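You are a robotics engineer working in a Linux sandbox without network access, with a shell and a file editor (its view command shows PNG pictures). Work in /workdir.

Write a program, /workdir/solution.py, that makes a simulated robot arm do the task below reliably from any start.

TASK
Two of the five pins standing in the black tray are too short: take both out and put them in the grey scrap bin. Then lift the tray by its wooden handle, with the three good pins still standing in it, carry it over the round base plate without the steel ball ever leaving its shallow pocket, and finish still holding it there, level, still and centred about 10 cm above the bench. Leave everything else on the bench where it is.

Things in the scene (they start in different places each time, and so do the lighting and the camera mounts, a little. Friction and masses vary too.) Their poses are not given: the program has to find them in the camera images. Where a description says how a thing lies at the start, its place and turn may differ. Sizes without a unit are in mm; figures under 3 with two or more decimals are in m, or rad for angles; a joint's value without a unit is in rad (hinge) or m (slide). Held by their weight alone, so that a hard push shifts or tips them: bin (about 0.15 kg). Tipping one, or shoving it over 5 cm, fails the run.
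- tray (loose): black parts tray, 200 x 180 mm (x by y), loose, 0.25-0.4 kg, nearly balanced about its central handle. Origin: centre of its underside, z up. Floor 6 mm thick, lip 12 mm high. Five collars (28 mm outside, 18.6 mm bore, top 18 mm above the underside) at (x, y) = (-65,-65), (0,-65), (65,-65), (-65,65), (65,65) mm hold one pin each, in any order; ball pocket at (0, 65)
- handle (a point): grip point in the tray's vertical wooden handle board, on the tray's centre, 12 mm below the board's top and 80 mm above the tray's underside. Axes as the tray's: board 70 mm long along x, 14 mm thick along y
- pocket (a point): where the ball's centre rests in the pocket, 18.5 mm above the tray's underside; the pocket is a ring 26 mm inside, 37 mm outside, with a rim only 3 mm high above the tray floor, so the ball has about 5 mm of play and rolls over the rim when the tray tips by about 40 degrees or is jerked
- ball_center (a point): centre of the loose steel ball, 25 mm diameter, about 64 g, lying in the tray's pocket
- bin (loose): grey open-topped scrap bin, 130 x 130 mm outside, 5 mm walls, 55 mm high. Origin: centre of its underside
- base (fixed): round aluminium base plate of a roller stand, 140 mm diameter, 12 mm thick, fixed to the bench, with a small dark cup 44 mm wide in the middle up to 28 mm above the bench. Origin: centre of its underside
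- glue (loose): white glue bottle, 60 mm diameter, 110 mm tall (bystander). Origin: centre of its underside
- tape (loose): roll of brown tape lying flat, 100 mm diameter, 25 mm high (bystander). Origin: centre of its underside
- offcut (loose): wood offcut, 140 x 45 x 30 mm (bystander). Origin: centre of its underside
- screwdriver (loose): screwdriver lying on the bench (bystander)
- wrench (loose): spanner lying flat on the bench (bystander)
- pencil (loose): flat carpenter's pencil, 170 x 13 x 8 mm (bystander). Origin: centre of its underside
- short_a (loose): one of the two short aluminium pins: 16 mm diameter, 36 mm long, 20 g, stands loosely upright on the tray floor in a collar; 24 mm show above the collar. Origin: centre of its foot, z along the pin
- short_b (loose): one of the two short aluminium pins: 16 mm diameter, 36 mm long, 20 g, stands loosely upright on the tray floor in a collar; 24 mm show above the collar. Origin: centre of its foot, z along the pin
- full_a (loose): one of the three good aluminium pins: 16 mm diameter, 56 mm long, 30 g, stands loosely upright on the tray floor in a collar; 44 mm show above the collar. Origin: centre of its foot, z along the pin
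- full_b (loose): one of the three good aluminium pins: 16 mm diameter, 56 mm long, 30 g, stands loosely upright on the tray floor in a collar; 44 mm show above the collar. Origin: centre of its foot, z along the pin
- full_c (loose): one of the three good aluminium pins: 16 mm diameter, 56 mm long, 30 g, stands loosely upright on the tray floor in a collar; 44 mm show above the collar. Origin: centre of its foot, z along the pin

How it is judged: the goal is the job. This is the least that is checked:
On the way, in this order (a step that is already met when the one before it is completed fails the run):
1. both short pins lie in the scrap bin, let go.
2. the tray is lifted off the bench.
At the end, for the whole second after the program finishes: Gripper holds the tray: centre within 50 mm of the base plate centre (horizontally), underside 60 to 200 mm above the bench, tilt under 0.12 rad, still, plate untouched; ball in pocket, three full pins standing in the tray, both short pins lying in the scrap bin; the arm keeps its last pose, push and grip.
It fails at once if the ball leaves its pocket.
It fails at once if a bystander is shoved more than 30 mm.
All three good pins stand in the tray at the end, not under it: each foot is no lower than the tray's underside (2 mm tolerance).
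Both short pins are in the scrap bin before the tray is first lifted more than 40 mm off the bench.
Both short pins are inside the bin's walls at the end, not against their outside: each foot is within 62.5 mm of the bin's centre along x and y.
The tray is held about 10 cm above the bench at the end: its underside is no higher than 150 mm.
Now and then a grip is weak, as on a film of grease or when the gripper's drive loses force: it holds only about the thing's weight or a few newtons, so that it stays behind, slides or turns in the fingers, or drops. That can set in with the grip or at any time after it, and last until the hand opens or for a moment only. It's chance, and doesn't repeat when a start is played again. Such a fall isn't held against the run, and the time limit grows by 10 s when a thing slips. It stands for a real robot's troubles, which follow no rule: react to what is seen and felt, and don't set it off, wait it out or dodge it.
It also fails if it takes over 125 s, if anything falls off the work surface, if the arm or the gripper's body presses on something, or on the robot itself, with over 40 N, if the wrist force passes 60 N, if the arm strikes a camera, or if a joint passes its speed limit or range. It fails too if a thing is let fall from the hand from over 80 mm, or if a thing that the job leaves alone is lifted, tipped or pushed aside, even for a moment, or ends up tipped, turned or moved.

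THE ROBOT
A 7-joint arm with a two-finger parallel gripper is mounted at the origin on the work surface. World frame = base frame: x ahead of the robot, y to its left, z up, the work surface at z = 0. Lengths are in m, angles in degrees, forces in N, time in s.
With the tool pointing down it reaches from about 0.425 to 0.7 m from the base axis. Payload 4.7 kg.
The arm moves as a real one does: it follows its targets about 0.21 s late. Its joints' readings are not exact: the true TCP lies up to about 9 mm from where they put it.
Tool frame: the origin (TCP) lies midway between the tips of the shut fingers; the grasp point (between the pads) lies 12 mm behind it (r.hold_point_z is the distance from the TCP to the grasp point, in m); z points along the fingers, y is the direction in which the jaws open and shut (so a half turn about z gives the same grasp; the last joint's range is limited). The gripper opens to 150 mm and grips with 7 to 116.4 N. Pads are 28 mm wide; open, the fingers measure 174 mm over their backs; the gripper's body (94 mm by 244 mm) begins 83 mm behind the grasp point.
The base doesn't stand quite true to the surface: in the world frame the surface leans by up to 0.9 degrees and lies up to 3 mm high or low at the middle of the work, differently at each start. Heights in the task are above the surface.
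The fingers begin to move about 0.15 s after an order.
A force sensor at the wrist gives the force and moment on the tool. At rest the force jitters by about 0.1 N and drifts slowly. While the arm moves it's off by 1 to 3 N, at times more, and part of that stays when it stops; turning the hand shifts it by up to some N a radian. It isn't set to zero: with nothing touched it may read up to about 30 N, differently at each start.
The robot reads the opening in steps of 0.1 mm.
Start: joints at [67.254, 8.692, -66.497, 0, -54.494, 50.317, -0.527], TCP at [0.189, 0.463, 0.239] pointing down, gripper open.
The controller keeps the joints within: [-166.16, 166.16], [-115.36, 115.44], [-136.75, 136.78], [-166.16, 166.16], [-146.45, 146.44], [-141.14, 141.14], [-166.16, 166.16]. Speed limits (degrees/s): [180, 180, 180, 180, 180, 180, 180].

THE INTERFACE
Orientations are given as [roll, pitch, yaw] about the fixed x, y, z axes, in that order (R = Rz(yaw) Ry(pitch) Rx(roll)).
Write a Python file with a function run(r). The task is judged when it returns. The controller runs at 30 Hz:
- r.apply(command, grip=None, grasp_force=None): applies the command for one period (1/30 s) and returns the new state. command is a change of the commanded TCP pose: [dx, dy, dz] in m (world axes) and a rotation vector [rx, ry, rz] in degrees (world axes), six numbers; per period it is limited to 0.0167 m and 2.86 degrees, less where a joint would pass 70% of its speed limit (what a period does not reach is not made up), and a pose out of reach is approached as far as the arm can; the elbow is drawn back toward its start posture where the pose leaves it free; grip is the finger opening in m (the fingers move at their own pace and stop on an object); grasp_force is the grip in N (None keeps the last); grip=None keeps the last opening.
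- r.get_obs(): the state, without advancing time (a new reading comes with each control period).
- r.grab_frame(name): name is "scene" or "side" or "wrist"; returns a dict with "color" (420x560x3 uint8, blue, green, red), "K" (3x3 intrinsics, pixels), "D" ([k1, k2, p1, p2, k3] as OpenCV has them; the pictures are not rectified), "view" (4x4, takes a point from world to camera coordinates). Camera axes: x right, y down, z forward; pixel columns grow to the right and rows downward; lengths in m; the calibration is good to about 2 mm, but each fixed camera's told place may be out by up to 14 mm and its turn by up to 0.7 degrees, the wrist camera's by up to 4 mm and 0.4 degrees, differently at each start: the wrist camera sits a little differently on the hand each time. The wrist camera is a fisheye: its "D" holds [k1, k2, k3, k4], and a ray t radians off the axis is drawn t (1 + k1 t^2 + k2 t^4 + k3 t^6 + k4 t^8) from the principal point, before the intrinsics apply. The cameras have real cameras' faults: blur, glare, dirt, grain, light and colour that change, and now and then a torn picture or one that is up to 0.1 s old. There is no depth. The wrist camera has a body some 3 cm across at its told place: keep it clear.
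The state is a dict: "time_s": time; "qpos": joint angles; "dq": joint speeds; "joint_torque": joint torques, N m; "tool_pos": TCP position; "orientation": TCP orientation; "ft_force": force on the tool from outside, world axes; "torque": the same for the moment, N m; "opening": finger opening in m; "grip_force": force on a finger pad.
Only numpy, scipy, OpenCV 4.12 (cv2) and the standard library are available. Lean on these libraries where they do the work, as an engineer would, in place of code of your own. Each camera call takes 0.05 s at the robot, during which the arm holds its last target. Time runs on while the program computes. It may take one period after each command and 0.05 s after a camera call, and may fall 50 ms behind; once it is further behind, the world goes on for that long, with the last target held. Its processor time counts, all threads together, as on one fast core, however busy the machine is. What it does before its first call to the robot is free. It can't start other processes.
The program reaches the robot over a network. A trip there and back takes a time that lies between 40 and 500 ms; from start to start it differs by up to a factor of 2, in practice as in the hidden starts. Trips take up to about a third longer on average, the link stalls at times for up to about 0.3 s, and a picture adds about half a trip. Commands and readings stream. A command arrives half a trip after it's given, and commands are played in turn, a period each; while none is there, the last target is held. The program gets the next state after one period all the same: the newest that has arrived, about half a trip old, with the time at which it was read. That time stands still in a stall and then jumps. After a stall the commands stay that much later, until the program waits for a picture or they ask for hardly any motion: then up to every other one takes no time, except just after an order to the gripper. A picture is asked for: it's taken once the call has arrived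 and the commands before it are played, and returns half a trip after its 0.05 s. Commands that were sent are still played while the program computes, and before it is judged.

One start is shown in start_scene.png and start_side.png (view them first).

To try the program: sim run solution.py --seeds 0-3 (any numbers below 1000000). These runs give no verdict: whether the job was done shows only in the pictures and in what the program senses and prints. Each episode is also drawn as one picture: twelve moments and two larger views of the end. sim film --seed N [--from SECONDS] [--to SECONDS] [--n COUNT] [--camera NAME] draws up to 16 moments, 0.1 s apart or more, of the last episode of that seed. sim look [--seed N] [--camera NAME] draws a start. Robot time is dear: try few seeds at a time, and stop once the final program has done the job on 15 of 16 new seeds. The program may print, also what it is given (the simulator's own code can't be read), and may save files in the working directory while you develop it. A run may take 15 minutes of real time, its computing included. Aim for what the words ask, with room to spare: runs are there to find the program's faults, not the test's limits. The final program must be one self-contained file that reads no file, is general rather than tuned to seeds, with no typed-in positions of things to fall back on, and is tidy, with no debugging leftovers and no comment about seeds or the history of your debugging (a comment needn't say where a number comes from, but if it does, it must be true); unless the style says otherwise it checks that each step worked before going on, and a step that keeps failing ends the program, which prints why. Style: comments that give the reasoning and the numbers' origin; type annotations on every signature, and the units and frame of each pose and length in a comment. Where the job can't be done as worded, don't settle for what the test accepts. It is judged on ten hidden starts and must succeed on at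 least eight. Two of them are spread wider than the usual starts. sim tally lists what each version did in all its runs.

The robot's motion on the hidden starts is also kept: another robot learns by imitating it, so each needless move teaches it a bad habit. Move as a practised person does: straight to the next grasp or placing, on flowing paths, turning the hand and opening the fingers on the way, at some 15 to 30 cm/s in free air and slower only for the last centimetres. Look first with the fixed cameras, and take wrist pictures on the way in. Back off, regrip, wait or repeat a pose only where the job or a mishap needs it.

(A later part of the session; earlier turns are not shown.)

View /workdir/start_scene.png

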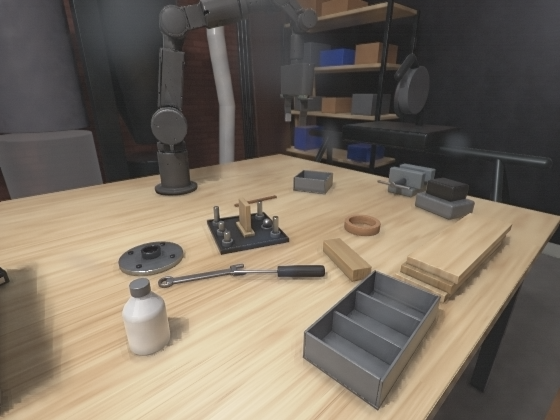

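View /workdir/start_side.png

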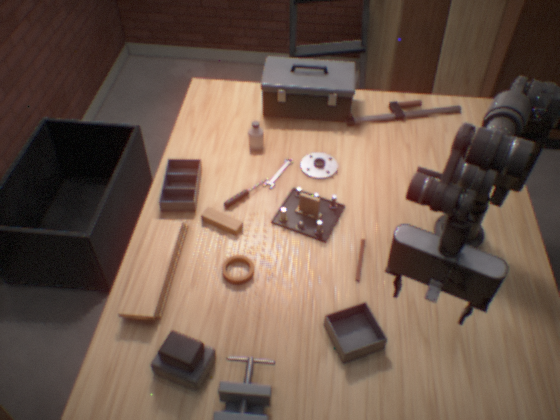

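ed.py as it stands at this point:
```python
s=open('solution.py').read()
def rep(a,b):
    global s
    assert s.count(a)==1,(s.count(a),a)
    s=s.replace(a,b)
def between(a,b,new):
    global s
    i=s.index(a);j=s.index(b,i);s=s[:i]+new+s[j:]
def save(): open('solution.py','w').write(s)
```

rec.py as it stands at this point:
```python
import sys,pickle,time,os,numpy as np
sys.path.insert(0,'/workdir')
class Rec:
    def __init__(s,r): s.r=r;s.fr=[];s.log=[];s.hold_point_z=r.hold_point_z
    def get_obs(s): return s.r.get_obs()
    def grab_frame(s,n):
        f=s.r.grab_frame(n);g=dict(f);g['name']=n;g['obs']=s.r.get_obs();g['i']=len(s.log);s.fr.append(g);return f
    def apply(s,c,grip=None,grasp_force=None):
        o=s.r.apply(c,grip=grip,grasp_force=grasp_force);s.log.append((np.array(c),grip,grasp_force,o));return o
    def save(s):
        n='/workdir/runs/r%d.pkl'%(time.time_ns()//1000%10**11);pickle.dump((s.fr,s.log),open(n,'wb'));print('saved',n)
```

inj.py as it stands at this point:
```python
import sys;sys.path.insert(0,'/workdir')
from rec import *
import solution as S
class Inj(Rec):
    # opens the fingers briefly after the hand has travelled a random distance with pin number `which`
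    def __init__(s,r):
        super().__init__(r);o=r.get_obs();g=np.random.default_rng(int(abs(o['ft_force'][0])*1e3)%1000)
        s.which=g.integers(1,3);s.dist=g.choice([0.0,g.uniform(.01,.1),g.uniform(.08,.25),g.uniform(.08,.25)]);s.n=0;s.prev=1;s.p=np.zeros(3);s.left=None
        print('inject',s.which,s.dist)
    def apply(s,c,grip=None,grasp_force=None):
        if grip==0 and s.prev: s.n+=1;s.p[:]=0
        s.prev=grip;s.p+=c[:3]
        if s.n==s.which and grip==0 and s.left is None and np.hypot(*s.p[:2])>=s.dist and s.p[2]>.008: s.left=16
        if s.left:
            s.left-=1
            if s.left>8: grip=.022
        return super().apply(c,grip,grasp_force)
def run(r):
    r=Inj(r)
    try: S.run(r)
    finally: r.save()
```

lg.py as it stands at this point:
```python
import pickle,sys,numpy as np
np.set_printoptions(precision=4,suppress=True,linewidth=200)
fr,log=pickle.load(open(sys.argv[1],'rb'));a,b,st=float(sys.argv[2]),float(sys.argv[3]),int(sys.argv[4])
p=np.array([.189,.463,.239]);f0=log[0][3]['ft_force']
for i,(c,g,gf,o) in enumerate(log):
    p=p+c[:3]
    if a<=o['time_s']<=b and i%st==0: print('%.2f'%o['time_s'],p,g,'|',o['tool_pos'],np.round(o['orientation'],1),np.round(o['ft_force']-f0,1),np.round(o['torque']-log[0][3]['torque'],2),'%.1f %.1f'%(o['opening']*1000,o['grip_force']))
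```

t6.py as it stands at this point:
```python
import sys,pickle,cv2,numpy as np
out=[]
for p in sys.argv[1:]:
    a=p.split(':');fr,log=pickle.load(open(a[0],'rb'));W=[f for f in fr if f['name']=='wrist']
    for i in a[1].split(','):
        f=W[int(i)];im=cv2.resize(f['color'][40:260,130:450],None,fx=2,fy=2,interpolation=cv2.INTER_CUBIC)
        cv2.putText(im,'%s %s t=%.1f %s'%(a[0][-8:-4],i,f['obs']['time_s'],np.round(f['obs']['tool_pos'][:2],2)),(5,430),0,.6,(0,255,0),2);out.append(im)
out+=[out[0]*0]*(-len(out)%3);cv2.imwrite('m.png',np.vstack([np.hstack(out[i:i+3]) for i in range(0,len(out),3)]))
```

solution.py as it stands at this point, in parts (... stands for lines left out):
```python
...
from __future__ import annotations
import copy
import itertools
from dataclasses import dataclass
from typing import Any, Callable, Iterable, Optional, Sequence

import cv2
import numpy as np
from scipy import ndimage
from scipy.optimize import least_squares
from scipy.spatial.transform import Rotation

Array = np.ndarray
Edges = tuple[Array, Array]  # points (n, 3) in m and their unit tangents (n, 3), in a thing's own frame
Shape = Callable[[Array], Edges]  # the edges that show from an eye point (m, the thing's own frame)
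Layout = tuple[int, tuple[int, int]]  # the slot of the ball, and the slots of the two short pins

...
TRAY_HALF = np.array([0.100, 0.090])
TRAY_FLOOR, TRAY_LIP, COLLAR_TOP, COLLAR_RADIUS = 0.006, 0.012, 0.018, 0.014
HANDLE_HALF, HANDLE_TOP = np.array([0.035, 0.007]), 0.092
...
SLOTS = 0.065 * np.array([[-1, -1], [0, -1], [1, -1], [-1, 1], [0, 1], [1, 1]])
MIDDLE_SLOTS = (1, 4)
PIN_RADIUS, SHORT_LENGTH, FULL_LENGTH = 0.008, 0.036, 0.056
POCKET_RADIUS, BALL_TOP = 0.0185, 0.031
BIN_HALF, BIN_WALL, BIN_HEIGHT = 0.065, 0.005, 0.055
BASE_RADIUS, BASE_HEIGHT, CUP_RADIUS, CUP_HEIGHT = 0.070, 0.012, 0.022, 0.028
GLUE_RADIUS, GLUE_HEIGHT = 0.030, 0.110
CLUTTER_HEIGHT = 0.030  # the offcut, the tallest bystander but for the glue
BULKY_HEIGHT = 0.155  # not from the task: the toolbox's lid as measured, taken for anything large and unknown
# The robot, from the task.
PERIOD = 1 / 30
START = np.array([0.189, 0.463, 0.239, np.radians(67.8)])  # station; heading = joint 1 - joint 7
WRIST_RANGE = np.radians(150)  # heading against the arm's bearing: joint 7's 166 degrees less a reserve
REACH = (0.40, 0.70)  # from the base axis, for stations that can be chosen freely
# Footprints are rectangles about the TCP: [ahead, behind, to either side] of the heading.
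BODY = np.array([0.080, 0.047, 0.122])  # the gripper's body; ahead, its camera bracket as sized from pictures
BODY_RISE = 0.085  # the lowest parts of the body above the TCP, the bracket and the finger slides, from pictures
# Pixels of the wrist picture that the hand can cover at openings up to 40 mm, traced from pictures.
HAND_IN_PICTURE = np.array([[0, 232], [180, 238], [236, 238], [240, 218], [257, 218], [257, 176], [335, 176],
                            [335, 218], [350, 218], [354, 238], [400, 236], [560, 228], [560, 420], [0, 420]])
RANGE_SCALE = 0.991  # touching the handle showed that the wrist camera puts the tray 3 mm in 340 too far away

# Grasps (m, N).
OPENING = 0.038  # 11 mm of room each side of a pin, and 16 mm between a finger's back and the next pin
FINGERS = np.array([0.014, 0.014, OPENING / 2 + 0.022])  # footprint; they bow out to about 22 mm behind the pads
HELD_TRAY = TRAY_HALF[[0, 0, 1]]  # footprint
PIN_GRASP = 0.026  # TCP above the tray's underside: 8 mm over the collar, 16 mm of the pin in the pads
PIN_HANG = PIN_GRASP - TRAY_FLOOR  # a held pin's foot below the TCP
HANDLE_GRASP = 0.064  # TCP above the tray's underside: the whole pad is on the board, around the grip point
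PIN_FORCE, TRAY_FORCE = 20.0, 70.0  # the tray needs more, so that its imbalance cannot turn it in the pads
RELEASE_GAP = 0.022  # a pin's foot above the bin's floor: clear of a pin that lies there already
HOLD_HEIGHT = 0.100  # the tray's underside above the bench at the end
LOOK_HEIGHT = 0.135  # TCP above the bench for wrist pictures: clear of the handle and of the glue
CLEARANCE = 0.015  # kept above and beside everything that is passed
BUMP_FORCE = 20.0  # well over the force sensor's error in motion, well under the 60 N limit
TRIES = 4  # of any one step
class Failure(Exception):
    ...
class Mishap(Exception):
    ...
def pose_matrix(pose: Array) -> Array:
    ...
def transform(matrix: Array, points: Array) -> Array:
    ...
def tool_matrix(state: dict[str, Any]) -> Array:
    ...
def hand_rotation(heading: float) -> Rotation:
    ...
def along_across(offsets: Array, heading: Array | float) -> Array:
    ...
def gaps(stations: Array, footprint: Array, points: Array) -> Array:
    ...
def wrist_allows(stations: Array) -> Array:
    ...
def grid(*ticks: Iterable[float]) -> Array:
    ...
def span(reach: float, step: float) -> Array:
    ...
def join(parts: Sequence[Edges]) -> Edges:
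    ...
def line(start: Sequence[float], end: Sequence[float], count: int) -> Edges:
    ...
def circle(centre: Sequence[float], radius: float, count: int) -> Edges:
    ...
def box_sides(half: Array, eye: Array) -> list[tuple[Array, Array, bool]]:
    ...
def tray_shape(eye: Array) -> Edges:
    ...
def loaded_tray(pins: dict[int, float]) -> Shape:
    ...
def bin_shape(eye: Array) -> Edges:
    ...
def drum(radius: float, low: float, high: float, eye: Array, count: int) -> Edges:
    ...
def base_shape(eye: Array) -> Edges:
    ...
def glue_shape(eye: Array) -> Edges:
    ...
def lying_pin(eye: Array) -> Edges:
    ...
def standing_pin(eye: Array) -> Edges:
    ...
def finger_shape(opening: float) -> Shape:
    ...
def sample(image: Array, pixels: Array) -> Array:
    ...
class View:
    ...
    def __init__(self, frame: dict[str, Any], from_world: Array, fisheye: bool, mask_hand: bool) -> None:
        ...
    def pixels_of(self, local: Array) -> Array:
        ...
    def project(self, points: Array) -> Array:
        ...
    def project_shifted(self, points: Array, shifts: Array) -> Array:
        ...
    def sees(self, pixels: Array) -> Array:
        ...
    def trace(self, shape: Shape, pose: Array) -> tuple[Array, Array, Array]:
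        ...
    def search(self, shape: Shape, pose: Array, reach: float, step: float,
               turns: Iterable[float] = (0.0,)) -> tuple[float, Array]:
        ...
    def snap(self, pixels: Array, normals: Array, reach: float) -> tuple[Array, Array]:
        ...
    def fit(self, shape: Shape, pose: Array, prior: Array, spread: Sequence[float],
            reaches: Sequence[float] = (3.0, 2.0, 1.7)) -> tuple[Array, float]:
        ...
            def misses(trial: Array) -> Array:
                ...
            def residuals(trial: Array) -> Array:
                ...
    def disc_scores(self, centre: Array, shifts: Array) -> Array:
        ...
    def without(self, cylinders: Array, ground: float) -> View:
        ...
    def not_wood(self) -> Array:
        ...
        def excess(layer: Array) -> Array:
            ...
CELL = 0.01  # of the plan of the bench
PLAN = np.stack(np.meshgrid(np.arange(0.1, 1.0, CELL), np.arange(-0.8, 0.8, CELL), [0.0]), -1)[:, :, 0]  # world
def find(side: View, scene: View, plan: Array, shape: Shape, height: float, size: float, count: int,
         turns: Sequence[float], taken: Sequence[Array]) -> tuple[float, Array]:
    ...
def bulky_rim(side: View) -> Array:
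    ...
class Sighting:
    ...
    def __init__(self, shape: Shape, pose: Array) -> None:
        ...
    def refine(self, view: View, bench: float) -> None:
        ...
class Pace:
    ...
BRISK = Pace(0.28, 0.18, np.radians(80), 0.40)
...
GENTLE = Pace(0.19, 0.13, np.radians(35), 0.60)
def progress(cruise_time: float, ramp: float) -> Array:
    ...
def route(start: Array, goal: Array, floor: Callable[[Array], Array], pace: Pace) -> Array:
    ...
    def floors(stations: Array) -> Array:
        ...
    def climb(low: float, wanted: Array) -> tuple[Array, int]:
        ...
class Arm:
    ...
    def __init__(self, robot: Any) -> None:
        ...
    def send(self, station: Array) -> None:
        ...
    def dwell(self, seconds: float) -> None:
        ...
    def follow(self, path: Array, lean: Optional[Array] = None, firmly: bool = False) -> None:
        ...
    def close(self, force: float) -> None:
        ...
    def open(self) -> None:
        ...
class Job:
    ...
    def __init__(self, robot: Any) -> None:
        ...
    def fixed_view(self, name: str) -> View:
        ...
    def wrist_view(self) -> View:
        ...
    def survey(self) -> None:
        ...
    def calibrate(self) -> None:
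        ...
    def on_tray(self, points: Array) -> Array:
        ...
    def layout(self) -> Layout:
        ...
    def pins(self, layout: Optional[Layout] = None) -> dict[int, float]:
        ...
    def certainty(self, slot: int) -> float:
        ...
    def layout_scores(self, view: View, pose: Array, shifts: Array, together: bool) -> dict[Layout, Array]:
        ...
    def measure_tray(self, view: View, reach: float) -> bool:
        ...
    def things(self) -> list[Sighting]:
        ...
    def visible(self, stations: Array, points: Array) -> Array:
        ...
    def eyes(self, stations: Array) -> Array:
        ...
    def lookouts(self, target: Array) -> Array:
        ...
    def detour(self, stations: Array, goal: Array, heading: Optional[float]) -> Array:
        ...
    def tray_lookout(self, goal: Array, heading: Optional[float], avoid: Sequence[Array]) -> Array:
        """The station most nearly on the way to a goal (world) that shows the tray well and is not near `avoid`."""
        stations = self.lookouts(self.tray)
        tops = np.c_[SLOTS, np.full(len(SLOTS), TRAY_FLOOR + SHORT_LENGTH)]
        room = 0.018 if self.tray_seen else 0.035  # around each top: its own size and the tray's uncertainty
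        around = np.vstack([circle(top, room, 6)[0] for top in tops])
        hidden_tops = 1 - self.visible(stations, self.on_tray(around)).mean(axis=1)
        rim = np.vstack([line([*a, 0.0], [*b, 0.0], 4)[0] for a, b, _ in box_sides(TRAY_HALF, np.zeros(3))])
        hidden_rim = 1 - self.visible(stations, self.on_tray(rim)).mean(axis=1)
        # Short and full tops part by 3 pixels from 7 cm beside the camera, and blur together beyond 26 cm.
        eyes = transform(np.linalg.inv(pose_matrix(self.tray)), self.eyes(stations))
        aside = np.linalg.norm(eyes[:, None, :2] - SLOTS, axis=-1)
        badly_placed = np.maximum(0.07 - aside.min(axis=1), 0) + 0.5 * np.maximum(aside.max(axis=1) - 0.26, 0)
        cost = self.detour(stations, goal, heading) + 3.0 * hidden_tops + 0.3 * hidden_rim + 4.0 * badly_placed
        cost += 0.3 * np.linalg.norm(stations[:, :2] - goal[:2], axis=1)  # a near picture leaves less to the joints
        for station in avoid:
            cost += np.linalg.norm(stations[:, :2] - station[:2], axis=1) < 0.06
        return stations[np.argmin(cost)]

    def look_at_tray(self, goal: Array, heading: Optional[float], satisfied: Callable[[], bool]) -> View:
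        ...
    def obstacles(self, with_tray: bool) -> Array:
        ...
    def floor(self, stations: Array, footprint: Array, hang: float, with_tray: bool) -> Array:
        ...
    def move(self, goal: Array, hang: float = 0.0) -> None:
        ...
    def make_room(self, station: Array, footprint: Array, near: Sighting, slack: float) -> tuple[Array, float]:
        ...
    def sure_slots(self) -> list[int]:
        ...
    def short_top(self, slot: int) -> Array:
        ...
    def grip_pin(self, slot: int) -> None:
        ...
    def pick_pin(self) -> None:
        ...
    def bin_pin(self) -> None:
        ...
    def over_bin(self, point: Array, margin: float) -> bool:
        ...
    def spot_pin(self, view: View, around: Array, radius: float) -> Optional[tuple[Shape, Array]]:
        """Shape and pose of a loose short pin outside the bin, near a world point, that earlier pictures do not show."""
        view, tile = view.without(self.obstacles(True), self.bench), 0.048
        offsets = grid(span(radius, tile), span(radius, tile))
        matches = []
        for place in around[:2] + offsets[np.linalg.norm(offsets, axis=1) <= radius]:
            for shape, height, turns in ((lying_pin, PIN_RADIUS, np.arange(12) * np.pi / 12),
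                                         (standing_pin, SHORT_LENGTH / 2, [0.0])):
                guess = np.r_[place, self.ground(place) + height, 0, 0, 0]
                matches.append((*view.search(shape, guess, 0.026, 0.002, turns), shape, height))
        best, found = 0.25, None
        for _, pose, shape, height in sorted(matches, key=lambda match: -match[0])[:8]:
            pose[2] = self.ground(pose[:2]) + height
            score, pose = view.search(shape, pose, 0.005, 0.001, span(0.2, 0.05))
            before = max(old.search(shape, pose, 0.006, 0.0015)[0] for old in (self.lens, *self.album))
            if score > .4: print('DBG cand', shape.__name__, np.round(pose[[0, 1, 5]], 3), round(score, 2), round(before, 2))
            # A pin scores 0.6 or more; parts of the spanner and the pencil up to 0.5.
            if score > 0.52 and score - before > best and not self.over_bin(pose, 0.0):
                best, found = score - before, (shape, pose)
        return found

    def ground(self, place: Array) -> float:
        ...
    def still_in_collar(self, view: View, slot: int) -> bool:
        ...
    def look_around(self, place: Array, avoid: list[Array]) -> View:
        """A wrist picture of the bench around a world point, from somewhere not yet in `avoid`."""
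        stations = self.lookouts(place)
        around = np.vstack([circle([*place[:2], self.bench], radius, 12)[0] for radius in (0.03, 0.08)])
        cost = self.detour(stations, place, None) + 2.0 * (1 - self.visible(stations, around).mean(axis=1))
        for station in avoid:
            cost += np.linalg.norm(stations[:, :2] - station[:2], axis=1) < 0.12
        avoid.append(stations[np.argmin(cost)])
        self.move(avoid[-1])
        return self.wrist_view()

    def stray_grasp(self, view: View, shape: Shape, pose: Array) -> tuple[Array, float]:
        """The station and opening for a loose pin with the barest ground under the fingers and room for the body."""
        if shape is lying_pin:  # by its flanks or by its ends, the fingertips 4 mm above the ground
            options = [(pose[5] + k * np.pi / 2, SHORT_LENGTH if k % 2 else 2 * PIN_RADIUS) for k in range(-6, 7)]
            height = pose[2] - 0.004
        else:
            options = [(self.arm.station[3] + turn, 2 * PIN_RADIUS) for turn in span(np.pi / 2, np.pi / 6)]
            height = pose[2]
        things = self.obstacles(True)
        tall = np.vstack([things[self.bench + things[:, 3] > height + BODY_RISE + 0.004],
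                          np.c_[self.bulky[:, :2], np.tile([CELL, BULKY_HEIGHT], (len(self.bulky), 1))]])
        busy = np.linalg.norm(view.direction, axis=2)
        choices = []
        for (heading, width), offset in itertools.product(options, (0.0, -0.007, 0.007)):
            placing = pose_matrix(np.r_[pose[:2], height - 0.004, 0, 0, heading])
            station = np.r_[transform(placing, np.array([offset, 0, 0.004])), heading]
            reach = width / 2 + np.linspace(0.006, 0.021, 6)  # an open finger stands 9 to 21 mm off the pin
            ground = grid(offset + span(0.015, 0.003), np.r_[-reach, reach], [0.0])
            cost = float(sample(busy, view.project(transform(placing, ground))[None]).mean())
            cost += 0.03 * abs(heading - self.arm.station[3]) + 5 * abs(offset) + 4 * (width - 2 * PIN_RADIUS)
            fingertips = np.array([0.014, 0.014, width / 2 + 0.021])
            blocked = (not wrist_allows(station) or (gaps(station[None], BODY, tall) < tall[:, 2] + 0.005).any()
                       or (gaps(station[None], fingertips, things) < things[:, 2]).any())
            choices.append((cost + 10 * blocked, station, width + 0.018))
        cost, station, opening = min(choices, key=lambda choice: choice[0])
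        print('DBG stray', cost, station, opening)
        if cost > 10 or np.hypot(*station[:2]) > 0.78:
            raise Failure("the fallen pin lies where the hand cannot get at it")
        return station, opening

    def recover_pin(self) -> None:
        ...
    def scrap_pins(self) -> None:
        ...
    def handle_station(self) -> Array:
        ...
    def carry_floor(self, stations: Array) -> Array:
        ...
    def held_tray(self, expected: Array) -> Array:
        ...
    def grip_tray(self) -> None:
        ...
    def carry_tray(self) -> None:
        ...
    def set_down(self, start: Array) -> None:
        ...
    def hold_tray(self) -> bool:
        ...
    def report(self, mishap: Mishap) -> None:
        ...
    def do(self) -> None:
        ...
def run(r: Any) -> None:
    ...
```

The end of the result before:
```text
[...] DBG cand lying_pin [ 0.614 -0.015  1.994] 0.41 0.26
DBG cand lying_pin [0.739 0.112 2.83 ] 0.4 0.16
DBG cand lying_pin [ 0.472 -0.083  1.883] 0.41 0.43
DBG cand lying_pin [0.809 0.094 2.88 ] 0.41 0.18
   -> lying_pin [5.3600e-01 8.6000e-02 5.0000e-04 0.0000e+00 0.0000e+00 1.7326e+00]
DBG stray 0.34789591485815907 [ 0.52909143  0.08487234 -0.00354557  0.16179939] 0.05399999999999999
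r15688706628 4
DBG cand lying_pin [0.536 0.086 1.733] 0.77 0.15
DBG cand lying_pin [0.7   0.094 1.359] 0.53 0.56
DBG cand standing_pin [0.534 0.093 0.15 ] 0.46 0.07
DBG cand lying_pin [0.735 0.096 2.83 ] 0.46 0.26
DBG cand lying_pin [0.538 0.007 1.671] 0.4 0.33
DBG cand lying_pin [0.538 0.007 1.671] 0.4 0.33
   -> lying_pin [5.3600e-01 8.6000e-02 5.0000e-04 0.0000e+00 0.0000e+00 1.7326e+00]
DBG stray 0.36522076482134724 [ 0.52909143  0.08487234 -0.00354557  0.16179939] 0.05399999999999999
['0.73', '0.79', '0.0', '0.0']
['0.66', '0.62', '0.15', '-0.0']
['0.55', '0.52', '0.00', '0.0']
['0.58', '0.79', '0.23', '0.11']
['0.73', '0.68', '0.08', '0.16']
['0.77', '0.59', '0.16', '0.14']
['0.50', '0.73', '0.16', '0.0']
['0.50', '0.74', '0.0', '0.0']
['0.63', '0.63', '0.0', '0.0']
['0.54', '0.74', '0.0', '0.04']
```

```bash
cd /workdir; python - <<'E'
from ed import *
rep("best, found = 0.25, None","best, found = 0.3, None")
rep('''            # A pin scores 0.6 or more; parts of the spanner and the pencil up to 0.5.
            if score > 0.52 and''','''            # A pin scores about 0.7; parts of the tools and of the tape come to 0.6.
            if score > 0.6 and''')
rep("BODY_RISE = 0.085","BODY_RISE = 0.083")
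between("        tall = np.vstack([things","        busy =",'''        tall = np.vstack([things, np.c_[self.bulky[:, :2], np.tile([CELL, BULKY_HEIGHT], (len(self.bulky), 1))]])
        above_body = self.bench + tall[:, 3] - height - BODY_RISE
''')
between("            blocked = (not","        cost, station, opening = min",'''            # Most of the body is 1 cm higher than its lowest parts, so that much overlap is only a risk.
            overlap = max(0.0, (above_body * (gaps(station[None], BODY, tall)[0] < tall[:, 2] + 0.005)).max())
            blocked = (overlap > 0.01 or not wrist_allows(station)
                       or (gaps(station[None], fingertips, things) < things[:, 2]).any())
            choices.append((cost + 100 * overlap + 10 * blocked, station, width + 0.018))
''')
rep('''        for station in avoid:
            cost += np.linalg.norm(stations[:, :2] - station[:2], axis=1) < 0.12
''','''        cost += 10 * (cdist(stations[:, :2], self.bulky[:, :2]) < 0.1).any(axis=1)
        for station in avoid:
            cost += np.linalg.norm(stations[:, :2] - station[:2], axis=1) < 0.12
''')
rep("from scipy.spatial.transform","from scipy.spatial.distance import cdist\nfrom scipy.spatial.transform")
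save()
E
cat > inj2.py <<'E'
import sys;sys.path.insert(0,'/workdir')
from rec import *
import solution as S
class Inj(Rec):
    # lowers the grip on the tray to its minimum for a while
    def __init__(s,r):
        super().__init__(r);o=r.get_obs();g=np.random.default_rng(int(abs(o['ft_force'][0])*1e3)%1000)
        s.t0=int(g.integers(15,70));s.n=int(g.choice([3,8,999]));s.k=-1;s.done=False
        print('inject',s.t0,s.n)
    def apply(s,c,grip=None,grasp_force=None):
        if grip==0 and (grasp_force==70 or s.k>=0) and not s.done:
            s.k+=1
            if s.t0<=s.k<s.t0+s.n: grasp_force=7.0
        elif s.k>0: s.done=True
        return super().apply(c,grip,grasp_force)
def run(r):
    r=Inj(r)
    try: S.run(r)
    finally: r.save()
E
F='-e DBG.cal -e DBG... -e drawn'
sim run inj.py --seeds 31,33,36,37 | grep -v -e "DBG cal" -e "DBG  " -e drawn -e "DBG room" -e "DBG glue" -e "DBG surv" -e "cand.* 0\.[45][0-9]* [-0-9.]*$"; sim run inj2.py --seeds 38-41 | grep -v -e "DBG cal" -e "DBG  " -e drawn -e "DBG room" -e "DBG glue" -e "DBG surv"
```

```text
seed 31: ran (34.41 s, 1.38 s of it while the program computed)
  peaks (forces smoothed over 0.04 s; joint_speed as a share of its limit): {'wrist_N': 7.82, 'joint_speed': 0.59}
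  printed:
    inject 1 0.17632148605299194
    DBG tray [521.  -90.5  -8.1] [ 0.1 -0.4  0.9] 0.86 (4, (0, 2)) 3.5083
    At 8.7 s the load slipped out of the fingers.
    DBG cand lying_pin [0.484 0.086 1.621] 0.72 0.06
    DBG cand lying_pin [0.484 0.086 1.621] 0.72 0.06
    DBG cand lying_pin [0.486 0.086 1.621] 0.73 0.06
    DBG cand lying_pin [0.487 0.084 1.621] 0.73 0.05
    DBG stray 0.3825667843476238 [ 4.87363897e-01  7.71613306e-02 -1.06772859e-03 -1.52079633e+00] 0.034
    DBG tray [520.1 -89.7  -8.4] [ 0.4 -0.3  0.3] 0.89 (4, (0, 2)) 18.875
    DBG tray [518.3 -89.6  -7.7] [ 0.4 -0.3 -0.8] 0.84 (4, (0, 2)) 26.9333
    DBG held [-2.251 -3.126 -4.269  0.    -0.046 -0.006] 0.39622641509433965 69.97041463851929
    saved /workdir/runs/r15853305595.pkl
seed 33: ran (32.59 s, 0.96 s of it while the program computed)
  peaks (forces smoothed over 0.04 s; joint_speed as a share of its limit): {'wrist_N': 7.82, 'joint_speed': 0.31}
  printed:
    inject 2 0.2223052639175081
    DBG tray [ 536.5 -109.8   -9.4] [ 0.6  1.3 29.4] 0.93 (4, (0, 1)) 3.7833
    DBG tray [ 536.2 -110.2   -9.4] [ 0.5  1.1 29.1] 0.93 (4, (0, 1)) 11.4417
    At 17.1 s the load slipped out of the fingers.
    DBG cand lying_pin [0.452 0.099 1.733] 0.64 0.12
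    DBG cand lying_pin [0.452 0.1   1.783] 0.62 0.08
    DBG stray 0.39531233126475107 [ 0.45192627  0.09976167 -0.00229943 -1.35899694] 0.034
    DBG tray [ 536.9 -110.5   -8.9] [ 0.2  1.4 28.7] 0.95 (4, (0, 1)) 25.6833
    DBG held [ 1.002e+00  2.949e+00 -2.476e+00  2.000e-03  5.800e-02 -1.000e-03] 0.375 69.86948132514954
    saved /workdir/runs/r15850694149.pkl
seed 36: ran (31.3 s, 0.92 s of it while the program computed)
  peaks (forces smoothed over 0.04 s; joint_speed as a share of its limit): {'wrist_N': 10.21, 'joint_speed': 0.34}
  printed:
    inject 2 0.09156689218072293
    DBG tray [501.4 -41.9  -4.8] [  1.5  -0.3 105. ] 0.85 (1, (3, 4)) 3.425
    DBG tray [501.5 -42.2  -4.4] [  1.4  -0.3 105. ] 0.82 (1, (3, 4)) 10.275
    At 14.6 s the load slipped out of the fingers.
    DBG cand lying_pin [0.456 0.021 1.047] 0.88 0.1
    DBG cand lying_pin [0.456 0.022 1.047] 0.89 0.11
    DBG stray 0.5289055316503019 [ 0.45588614  0.02202067  0.00868881 -2.0943951 ] 0.034
    DBG tray [505.  -43.5  -3.3] [  1.3  -0.4 103.4] 0.73 (1, (3, 4)) 24.0
    DBG held [ 7.530e-01  3.016e+00 -9.000e-03  2.000e-03  3.700e-02  1.000e-03] 0.30357142857142855 69.41733598709106
    saved /workdir/runs/r15852405001.pkl
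seed 37: ran (29.47 s, 0.4 s of it while the program computed)
  peaks (forces smoothed over 0.04 s; joint_speed as a share of its limit): {'wrist_N': 7.07, 'joint_speed': 0.35}
  printed:
    inject 2 0.0
    DBG tray [624.8  30.  -11. ] [  0.9   0.7 112.3] 0.92 (1, (0, 5)) 3.8667
    DBG tray [624.2  29.5 -10. ] [  1.1   0.8 112.6] 0.87 (1, (0, 5)) 9.2417
    At 13.4 s the load slipped out of the fingers.
    DBG tray [624.4  29.1 -11.2] [  0.9   1.  112.2] 0.86 (1, (0, 5)) 14.275
    DBG slot 0.75238675
    DBG tray [624.1  29.2  -9.7] [  1.3   1.  111.8] 0.89 (1, (0, 5)) 21.125
    DBG held [-1.913  0.284 -1.43   0.004  0.019  0.004] 0.3482142857142857 69.51515436172485
    saved /workdir/runs/r15849217444.pkl
4 run
seed 38: ran (32.4 s, 0.39 s of it while the program computed)
  peaks (forces smoothed over 0.04 s; joint_speed as a share of its limit): {'wrist_N': 6.67, 'joint_speed': 0.23}
  printed:
    inject 56 8
    DBG tray [487.2 -38.1  -5.9] [ 0.5  0.4 76.5] 0.8 (4, (3, 5)) 3.5083
    DBG tray [486.9 -37.9  -5.8] [ 0.5  0.4 76.8] 0.82 (4, (3, 5)) 9.6833
    DBG tray [487.2 -37.1  -5.4] [ 0.6  0.2 76.7] 0.77 (4, (3, 5)) 16.8667
    At 21.8 s the grip lost its force.
    DBG held [-0.352  1.185  0.167  0.006  0.    -0.003] 0.4107142857142857 69.98559236526489
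    saved /workdir/runs/r15887397967.pkl
seed 39: ran (28.61 s, 0.44 s of it while the program computed)
  peaks (forces smoothed over 0.04 s; joint_speed as a share of its limit): {'wrist_N': 8.46, 'joint_speed': 0.23}
  printed:
    inject 19 8
    DBG tray [563.2  45.6  -8.6] [ 0.6  0.5 21. ] 0.84 (4, (1, 3)) 3.9
    DBG tray [561.2  51.8  -8.2] [ 0.9  0.5 21.6] 0.96 (4, (1, 3)) 9.7917
    DBG tray [561.2  51.8  -8.4] [ 0.8  0.4 21.6] 0.92 (4, (1, 3)) 15.8167
    At 19.5 s the grip lost its force.
    At 19.8 s the load slipped out of the fingers.
    DBG tray [559.4  50.7  -9.3] [ 1.7  0.7 21.9] 0.79 (4, (1, 3)) 21.0417
    DBG held [ 2.145e+00 -3.670e-01  4.800e-01  5.000e-03  6.000e-03 -2.000e-03] 0.5094339622641509 69.90520119667053
    saved /workdir/runs/r15891395836.pkl
seed 40: ran (32.16 s, 0.45 s of it while the program computed)
  peaks (forces smoothed over 0.04 s; joint_speed as a share of its limit): {'wrist_N': 19.96, 'joint_speed': 0.34}
  printed:
    inject 32 999
    DBG tray [506.5  79.3  -7.5] [ 0.2  1.7 28.6] 0.97 (1, (0, 5)) 3.2667
    DBG tray [506.   79.2  -7.6] [ 0.1  1.6 28.9] 0.93 (1, (0, 5)) 9.5167
    DBG tray [505.8  78.7  -7.5] [ 0.2  1.6 28.7] 0.93 (1, (0, 5)) 17.225
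    At 21.2 s the grip lost its force.
    DBG held [-2.318e+00 -3.360e-01  4.930e-01  1.000e-03  3.200e-02  1.000e-03] 0.42857142857142855 69.9742341041565
    saved /workdir/runs/r15889482878.pkl
seed 41: ran (37.27 s, 0.5 s of it while the program computed)
  peaks (forces smoothed over 0.04 s; joint_speed as a share of its limit): {'wrist_N': 18.53, 'joint_speed': 0.42}
  printed:
    inject 30 8
    DBG tray [586.2 115.8 -10.6] [  1.4  -0.8 172. ] 0.92 (4, (1, 3)) 3.1667
    DBG tray [584.7 116.8  -7. ] [  1.2  -1.1 172.2] 0.97 (4, (1, 3)) 9.0333
    DBG tray [584.8 116.3  -8.8] [  1.1  -1.2 171.9] 0.98 (4, (1, 3)) 15.7
    At 19.4 s the grip lost its force.
    At 24.9 s the grip lost its force.
    At 25.4 s the load slipped out of the fingers.
    DBG tray [582.5 116.   -9.9] [  1.2  -1.2 171.7] 0.91 (4, (1, 3)) 26.7083
    DBG held [-6.3600e-01  5.9140e+00  1.5829e+01 -1.0000e-03 -2.5000e-02  9.0000e-03] 0.20754716981132076 70.99207455574287
    DBG held [-8.8500e-01  5.4890e+00  1.7246e+01 -1.0000e-03 -2.8000e-02  9.0000e-03] 0.19811320754716982 71.07622384563001
    DBG held [ 3.100e-02  6.149e+00  1.385e+01 -2.000e-03 -1.400e-02  8.000e-03] 0.18867924528301888 71.11454544322442
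    DBG held [ 4.6200e-01  5.7410e+00  1.3478e+01 -2.0000e-03 -1.3000e-02  7.0000e-03] 0.19811320754716982 71.13639264805897
    Stopped: the wrist camera cannot make out the tray in the hand
    saved /workdir/runs/r15902806528.pkl
4 run
```

```bash
cd /workdir; python lg.py runs/r15902806528.pkl 23 32 5 | cut -c1-175; python t6.py runs/r15902806528.pkl:4,5,6 runs/r15850694149.pkl:-1 runs/r15853305595.pkl:-1 runs/r15852405001.pkl:-1 runs/r15852405001.pkl:3 runs/r15891395836.pkl:-1 runs/r15889482878.pkl:-1
```

View /workdir/m.png

```text
23.19 [0.5859 0.119  0.0582] 0.038 | [0.5864 0.1189 0.06  ] [180.    0.1 171.7] [-0.4  0.9  1.1] [-0.27  0.26 -0.06] 14.0 20.1
23.33 [0.5859 0.119  0.0582] 0.038 | [0.5866 0.1194 0.0594] [180.    0.1 171.8] [-0.6  1.8  3. ] [-0.19  0.36 -0.13] 14.0 20.2
23.52 [0.5859 0.119  0.0582] 0.038 | [0.5866 0.1187 0.0582] [180.    0.1 171.8] [ 0.4 -0.4  0.2] [-0.09  0.05 -0.04] 35.0 0.0
23.67 [0.5859 0.119  0.0582] 0.038 | [0.5864 0.1187 0.0579] [180.    0.1 171.9] [ 0.5 -0.1  0.4] [-0.09  0.06 -0.02] 37.9 0.0
23.86 [0.5859 0.119  0.0582] 0.0 | [0.5863 0.1189 0.0578] [180.    0.1 171.9] [0.5 0.  0.6] [-0.02  0.08 -0.04] 38.0 0.0
24.02 [0.5859 0.119  0.0582] 0.0 | [0.5863 0.119  0.0577] [180.    0.1 171.9] [0.3 0.5 0.3] [ 0.01  0.07 -0.02] 38.0 0.0
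24.19 [0.5859 0.119  0.0582] 0.0 | [0.5863 0.1189 0.0577] [180.    0.1 171.9] [0.2 0.6 0.2] [-0.01  0.08 -0.04] 37.2 0.0
24.36 [0.5859 0.119  0.0603] 0.0 | [0.5863 0.1189 0.0581] [-180.     0.1  171.9] [-0.2 -0.7  1.6] [-0.71  0.29 -0.16] 13.8 69.7
24.52 [0.5859 0.119  0.0698] 0.0 | [0.5862 0.119  0.0579] [-180.     0.1  171.9] [-0.6 -0.5  1.6] [-0.6   0.27 -0.11] 13.9 39.3
24.69 [0.5859 0.1189 0.0874] 0.0 | [0.5862 0.119  0.0576] [180.    0.  171.9] [ 0.2  1.5 -0.4] [-0.09  0.1  -0.07] 14.1 18.4
24.86 [0.5858 0.1185 0.1   ] 0.0 | [0.586  0.1188 0.0579] [-180.    -0.   171.9] [ 1.8  0.7 -2.4] [-0.2  -0.12 -0.04] 14.1 18.4
25.02 [0.5858 0.1185 0.1013] 0.0 | [0.5833 0.1186 0.0723] [-179.8   -0.5  171.9] [ 0.4  1.  -1.2] [ 0.14  0.12 -0.03] 14.0 18.4
25.18 [0.5859 0.1187 0.0962] 0.0 | [0.5854 0.1186 0.0901] [-179.9   -0.1  171.9] [0.2 1.6 1.2] [ 0.08  0.08 -0.02] 4.7 0.0
25.35 [0.5859 0.1189 0.0926] 0.0 | [0.5855 0.1187 0.0987] [-180.    -0.1  171.9] [0.6 0.5 1. ] [-0.04  0.07 -0.03] 0.4 0.0
25.52 [0.5859 0.1189 0.0934] 0.038 | [0.5849 0.1187 0.0988] [-179.9   -0.1  171.9] [0.4 1.1 0.9] [ 0.02  0.07 -0.03] 0.4 0.0
25.68 [0.58   0.1199 0.1067] 0.038 | [0.5873 0.1191 0.0986] [179.9   0.2 171.9] [0.5 0.7 1.5] [ 0.02  0.04 -0.04] 0.4 0.0
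25.84 [0.5495 0.1252 0.1248] 0.038 | [0.586  0.1188 0.0961] [180.    0.1 171.9] [-0.   0.2  0.1] [-0.03  0.12 -0.02] 9.3 0.0
26.02 [0.5044 0.1329 0.1292] 0.038 | [0.5861 0.1188 0.0963] [180.    0.1 171.9] [ 0.7  0.4 -1.5] [-0.03  0.02 -0.04] 36.2 0.0
26.19 [0.4593 0.1407 0.1292] 0.038 | [0.5758 0.1209 0.1122] [179.8   0.7 171.7] [-0.2  0.1  1.4] [-0.01  0.08 -0.03] 37.9 0.0
26.35 [0.4287 0.146  0.1292] 0.038 | [0.5459 0.1257 0.1238] [179.8   0.4 171.7] [0.6 0.1 1.1] [-0.03  0.   -0.02] 38.0 0.0
26.52 [0.4229 0.147  0.1292] 0.038 | [0.5043 0.1336 0.1291] [179.8   0.4 171.7] [ 0.2 -0.  -0.8] [ 0.    0.07 -0.03] 38.0 0.0
26.64 [0.4229 0.147  0.1292] 0.038 | [0.4694 0.1387 0.1304] [-180.     0.   171.8] [0.3 0.7 0.3] [ 0.02  0.07 -0.03] 38.0 0.0
27.27 [0.4242 0.1468 0.1292] 0.038 | [0.4241 0.1446 0.1287] [-180.     0.   171.6] [ 1.   0.  -0.1] [-0.09  0.05 -0.01] 38.0 0.0
27.43 [0.4434 0.1432 0.1292] 0.038 | [0.4236 0.1455 0.1287] [-180.     0.   171.7] [-0.2  0.3  0.1] [-0.    0.08 -0.04] 38.0 0.0
27.62 [0.485  0.1356 0.1292] 0.038 | [0.4233 0.1462 0.1287] [-180.     0.   171.8] [0.3 0.3 0.2] [-0.02  0.08 -0.02] 38.0 0.0
27.78 [0.5301 0.1272 0.1284] 0.038 | [0.428  0.1469 0.1265] [-179.8   -0.4  172.3] [-1.7 -0.6 -0.1] [-0.07  0.3  -0.04] 38.0 0.0
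27.94 [0.5688 0.1201 0.1165] 0.038 | [0.4572 0.1451 0.1276] [-179.9   -0.2  172.6] [-0.6  0.5 -0.5] [ 0.01  0.13 -0.04] 38.0 0.0
27.95 [0.5829 0.1175 0.0902] 0.038 | [0.4592 0.1447 0.1276] [-179.9   -0.2  172.6] [-0.1  0.5 -0.4] [ 0.01  0.13 -0.04] 38.0 0.0
28.27 [0.5832 0.1175 0.066 ] 0.038 | [0.5405 0.1287 0.1234] [179.8   0.5 172. ] [5.5 1.4 0.1] [ 0.13 -0.34 -0.01] 38.0 0.0
28.44 [0.5832 0.1175 0.0573] 0.038 | [0.5518 0.124  0.1211] [-179.9   -0.3  171.9] [-3.6 -2.4  2. ] [-0.27  0.43 -0.03] 38.0 0.0
28.61 [0.5832 0.1175 0.0571] 0.038 | [0.5728 0.1248 0.1061] [179.9   0.2 172.2] [ 2.   1.1 -0.5] [ 0.01 -0.18 -0.04] 38.0 0.0
28.77 [0.5832 0.1175 0.0571] 0.0 | [0.5815 0.1178 0.0859] [180.   -0.  171.7] [ 0.1 -0.1  2.4] [-0.01  0.08 -0.03] 38.0 0.0
28.95 [0.5832 0.1175 0.0571] 0.0 | [0.5855 0.1172 0.0657] [179.8   0.3 171.6] [ 0.   3.6 -0.6] [ 0.34  0.12 -0.01] 38.0 0.0
29.12 [0.5832 0.1175 0.0583] 0.0 | [0.582  0.1155 0.0591] [-179.9   -0.3  171.5] [-0.4 -0.6  0.1] [-0.12  0.14 -0.03] 37.7 0.0
29.28 [0.5832 0.1175 0.0661] 0.0 | [0.5836 0.1163 0.058 ] [-180.     0.   171.8] [ 0.2 -0.7  2.6] [-0.72  0.16 -0.06] 13.8 69.7
29.44 [0.5832 0.1175 0.0823] 0.0 | [0.5836 0.1164 0.0579] [180.   -0.  171.8] [-0.1  1.6  5.2] [-0.4   0.24 -0.04] 13.8 69.9
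29.58 [0.583  0.1142 0.1033] 0.0 | [0.5836 0.1164 0.0579] [180.   -0.  171.8] [0.2 1.3 4.3] [-0.39  0.25 -0.03] 13.8 69.9
29.77 [0.5822 0.0999 0.1246] 0.0 | [0.5835 0.1163 0.058 ] [180.   -0.  171.8] [1.4 0.4 1.8] [-0.54 -0.06 -0.04] 13.8 69.8
29.95 [0.5807 0.0734 0.1459] 0.0 | [0.5785 0.1154 0.0693] [-179.7   -0.9  171.8] [ 1.   0.5 -6.6] [ 0.07  0.07 -0.03] 13.8 69.6
30.09 [0.5789 0.042  0.1668] 0.0 | [0.5819 0.116  0.0909] [-180.    -0.3  171.8] [ 0.2  0.4 -4.2] [ 0.06  0.01 -0.04] 13.8 69.6
30.27 [0.577  0.0105 0.1831] 0.0 | [0.583  0.1113 0.1167] [179.9   0.2 172.4] [ 1.   0.6 -5.7] [ 0.02  0.08 -0.04] 13.8 69.6
30.44 [ 0.5752 -0.0211  0.1908] 0.0 | [0.5795 0.0839 0.1384] [-180.    -0.2  172.3] [ 0.1  0.5 -4.8] [-0.08  0.07 -0.03] 13.8 69.6
30.62 [ 0.5734 -0.0526  0.1921] 0.0 | [0.579  0.0477 0.1607] [180.   -0.2 171.6] [ 0.7  0.7 -3.7] [ 0.04  0.06 -0.03] 13.8 69.6
30.77 [ 0.5715 -0.0841  0.1921] 0.0 | [0.5775 0.015  0.1766] [-179.9   -0.1  171.1] [ 0.6 -2.1 -3.7] [-0.35  0.07 -0.04] 13.8 69.6
30.93 [ 0.5697 -0.1156  0.1921] 0.0 | [ 0.5754 -0.0132  0.1871] [180.   -0.1 171.2] [ 0.1  0.8 -4.9] [ 0.15  0.07 -0.02] 13.8 69.6
31.11 [ 0.5679 -0.1471  0.1921] 0.0 | [ 0.5727 -0.048   0.1913] [180.   -0.2 171.2] [ 0.  -0.5 -4.9] [-0.03  0.08 -0.02] 13.8 69.6
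31.27 [ 0.5661 -0.1786  0.1921] 0.0 | [ 0.5701 -0.0794  0.1941] [180.   -0.  171.2] [-0.3 -0.  -5. ] [-0.01  0.06 -0.04] 13.8 69.6
31.44 [ 0.5642 -0.2102  0.1921] 0.0 | [ 0.567  -0.1105  0.1966] [180.    0.1 171.2] [-0.5  0.2 -4.1] [-0.01  0.09 -0.01] 13.8 69.6
31.62 [ 0.5624 -0.2417  0.1921] 0.0 | [ 0.564  -0.1433  0.1964] [180.   -0.  171.2] [-0.2  0.3 -4.6] [-0.02  0.1  -0.04] 13.8 69.6
31.78 [ 0.5606 -0.2732  0.1921] 0.0 | [ 0.562  -0.1746  0.1965] [180.   -0.  171.2] [ 0.5  0.8 -4.5] [-0.02  0.08 -0.02] 13.8 69.6
31.93 [ 0.5588 -0.3047  0.1921] 0.0 | [ 0.56   -0.2028  0.1965] [180.   -0.1 171.2] [-0.9  0.7 -5.4] [ 0.01  0.1  -0.03] 13.8 69.6
```

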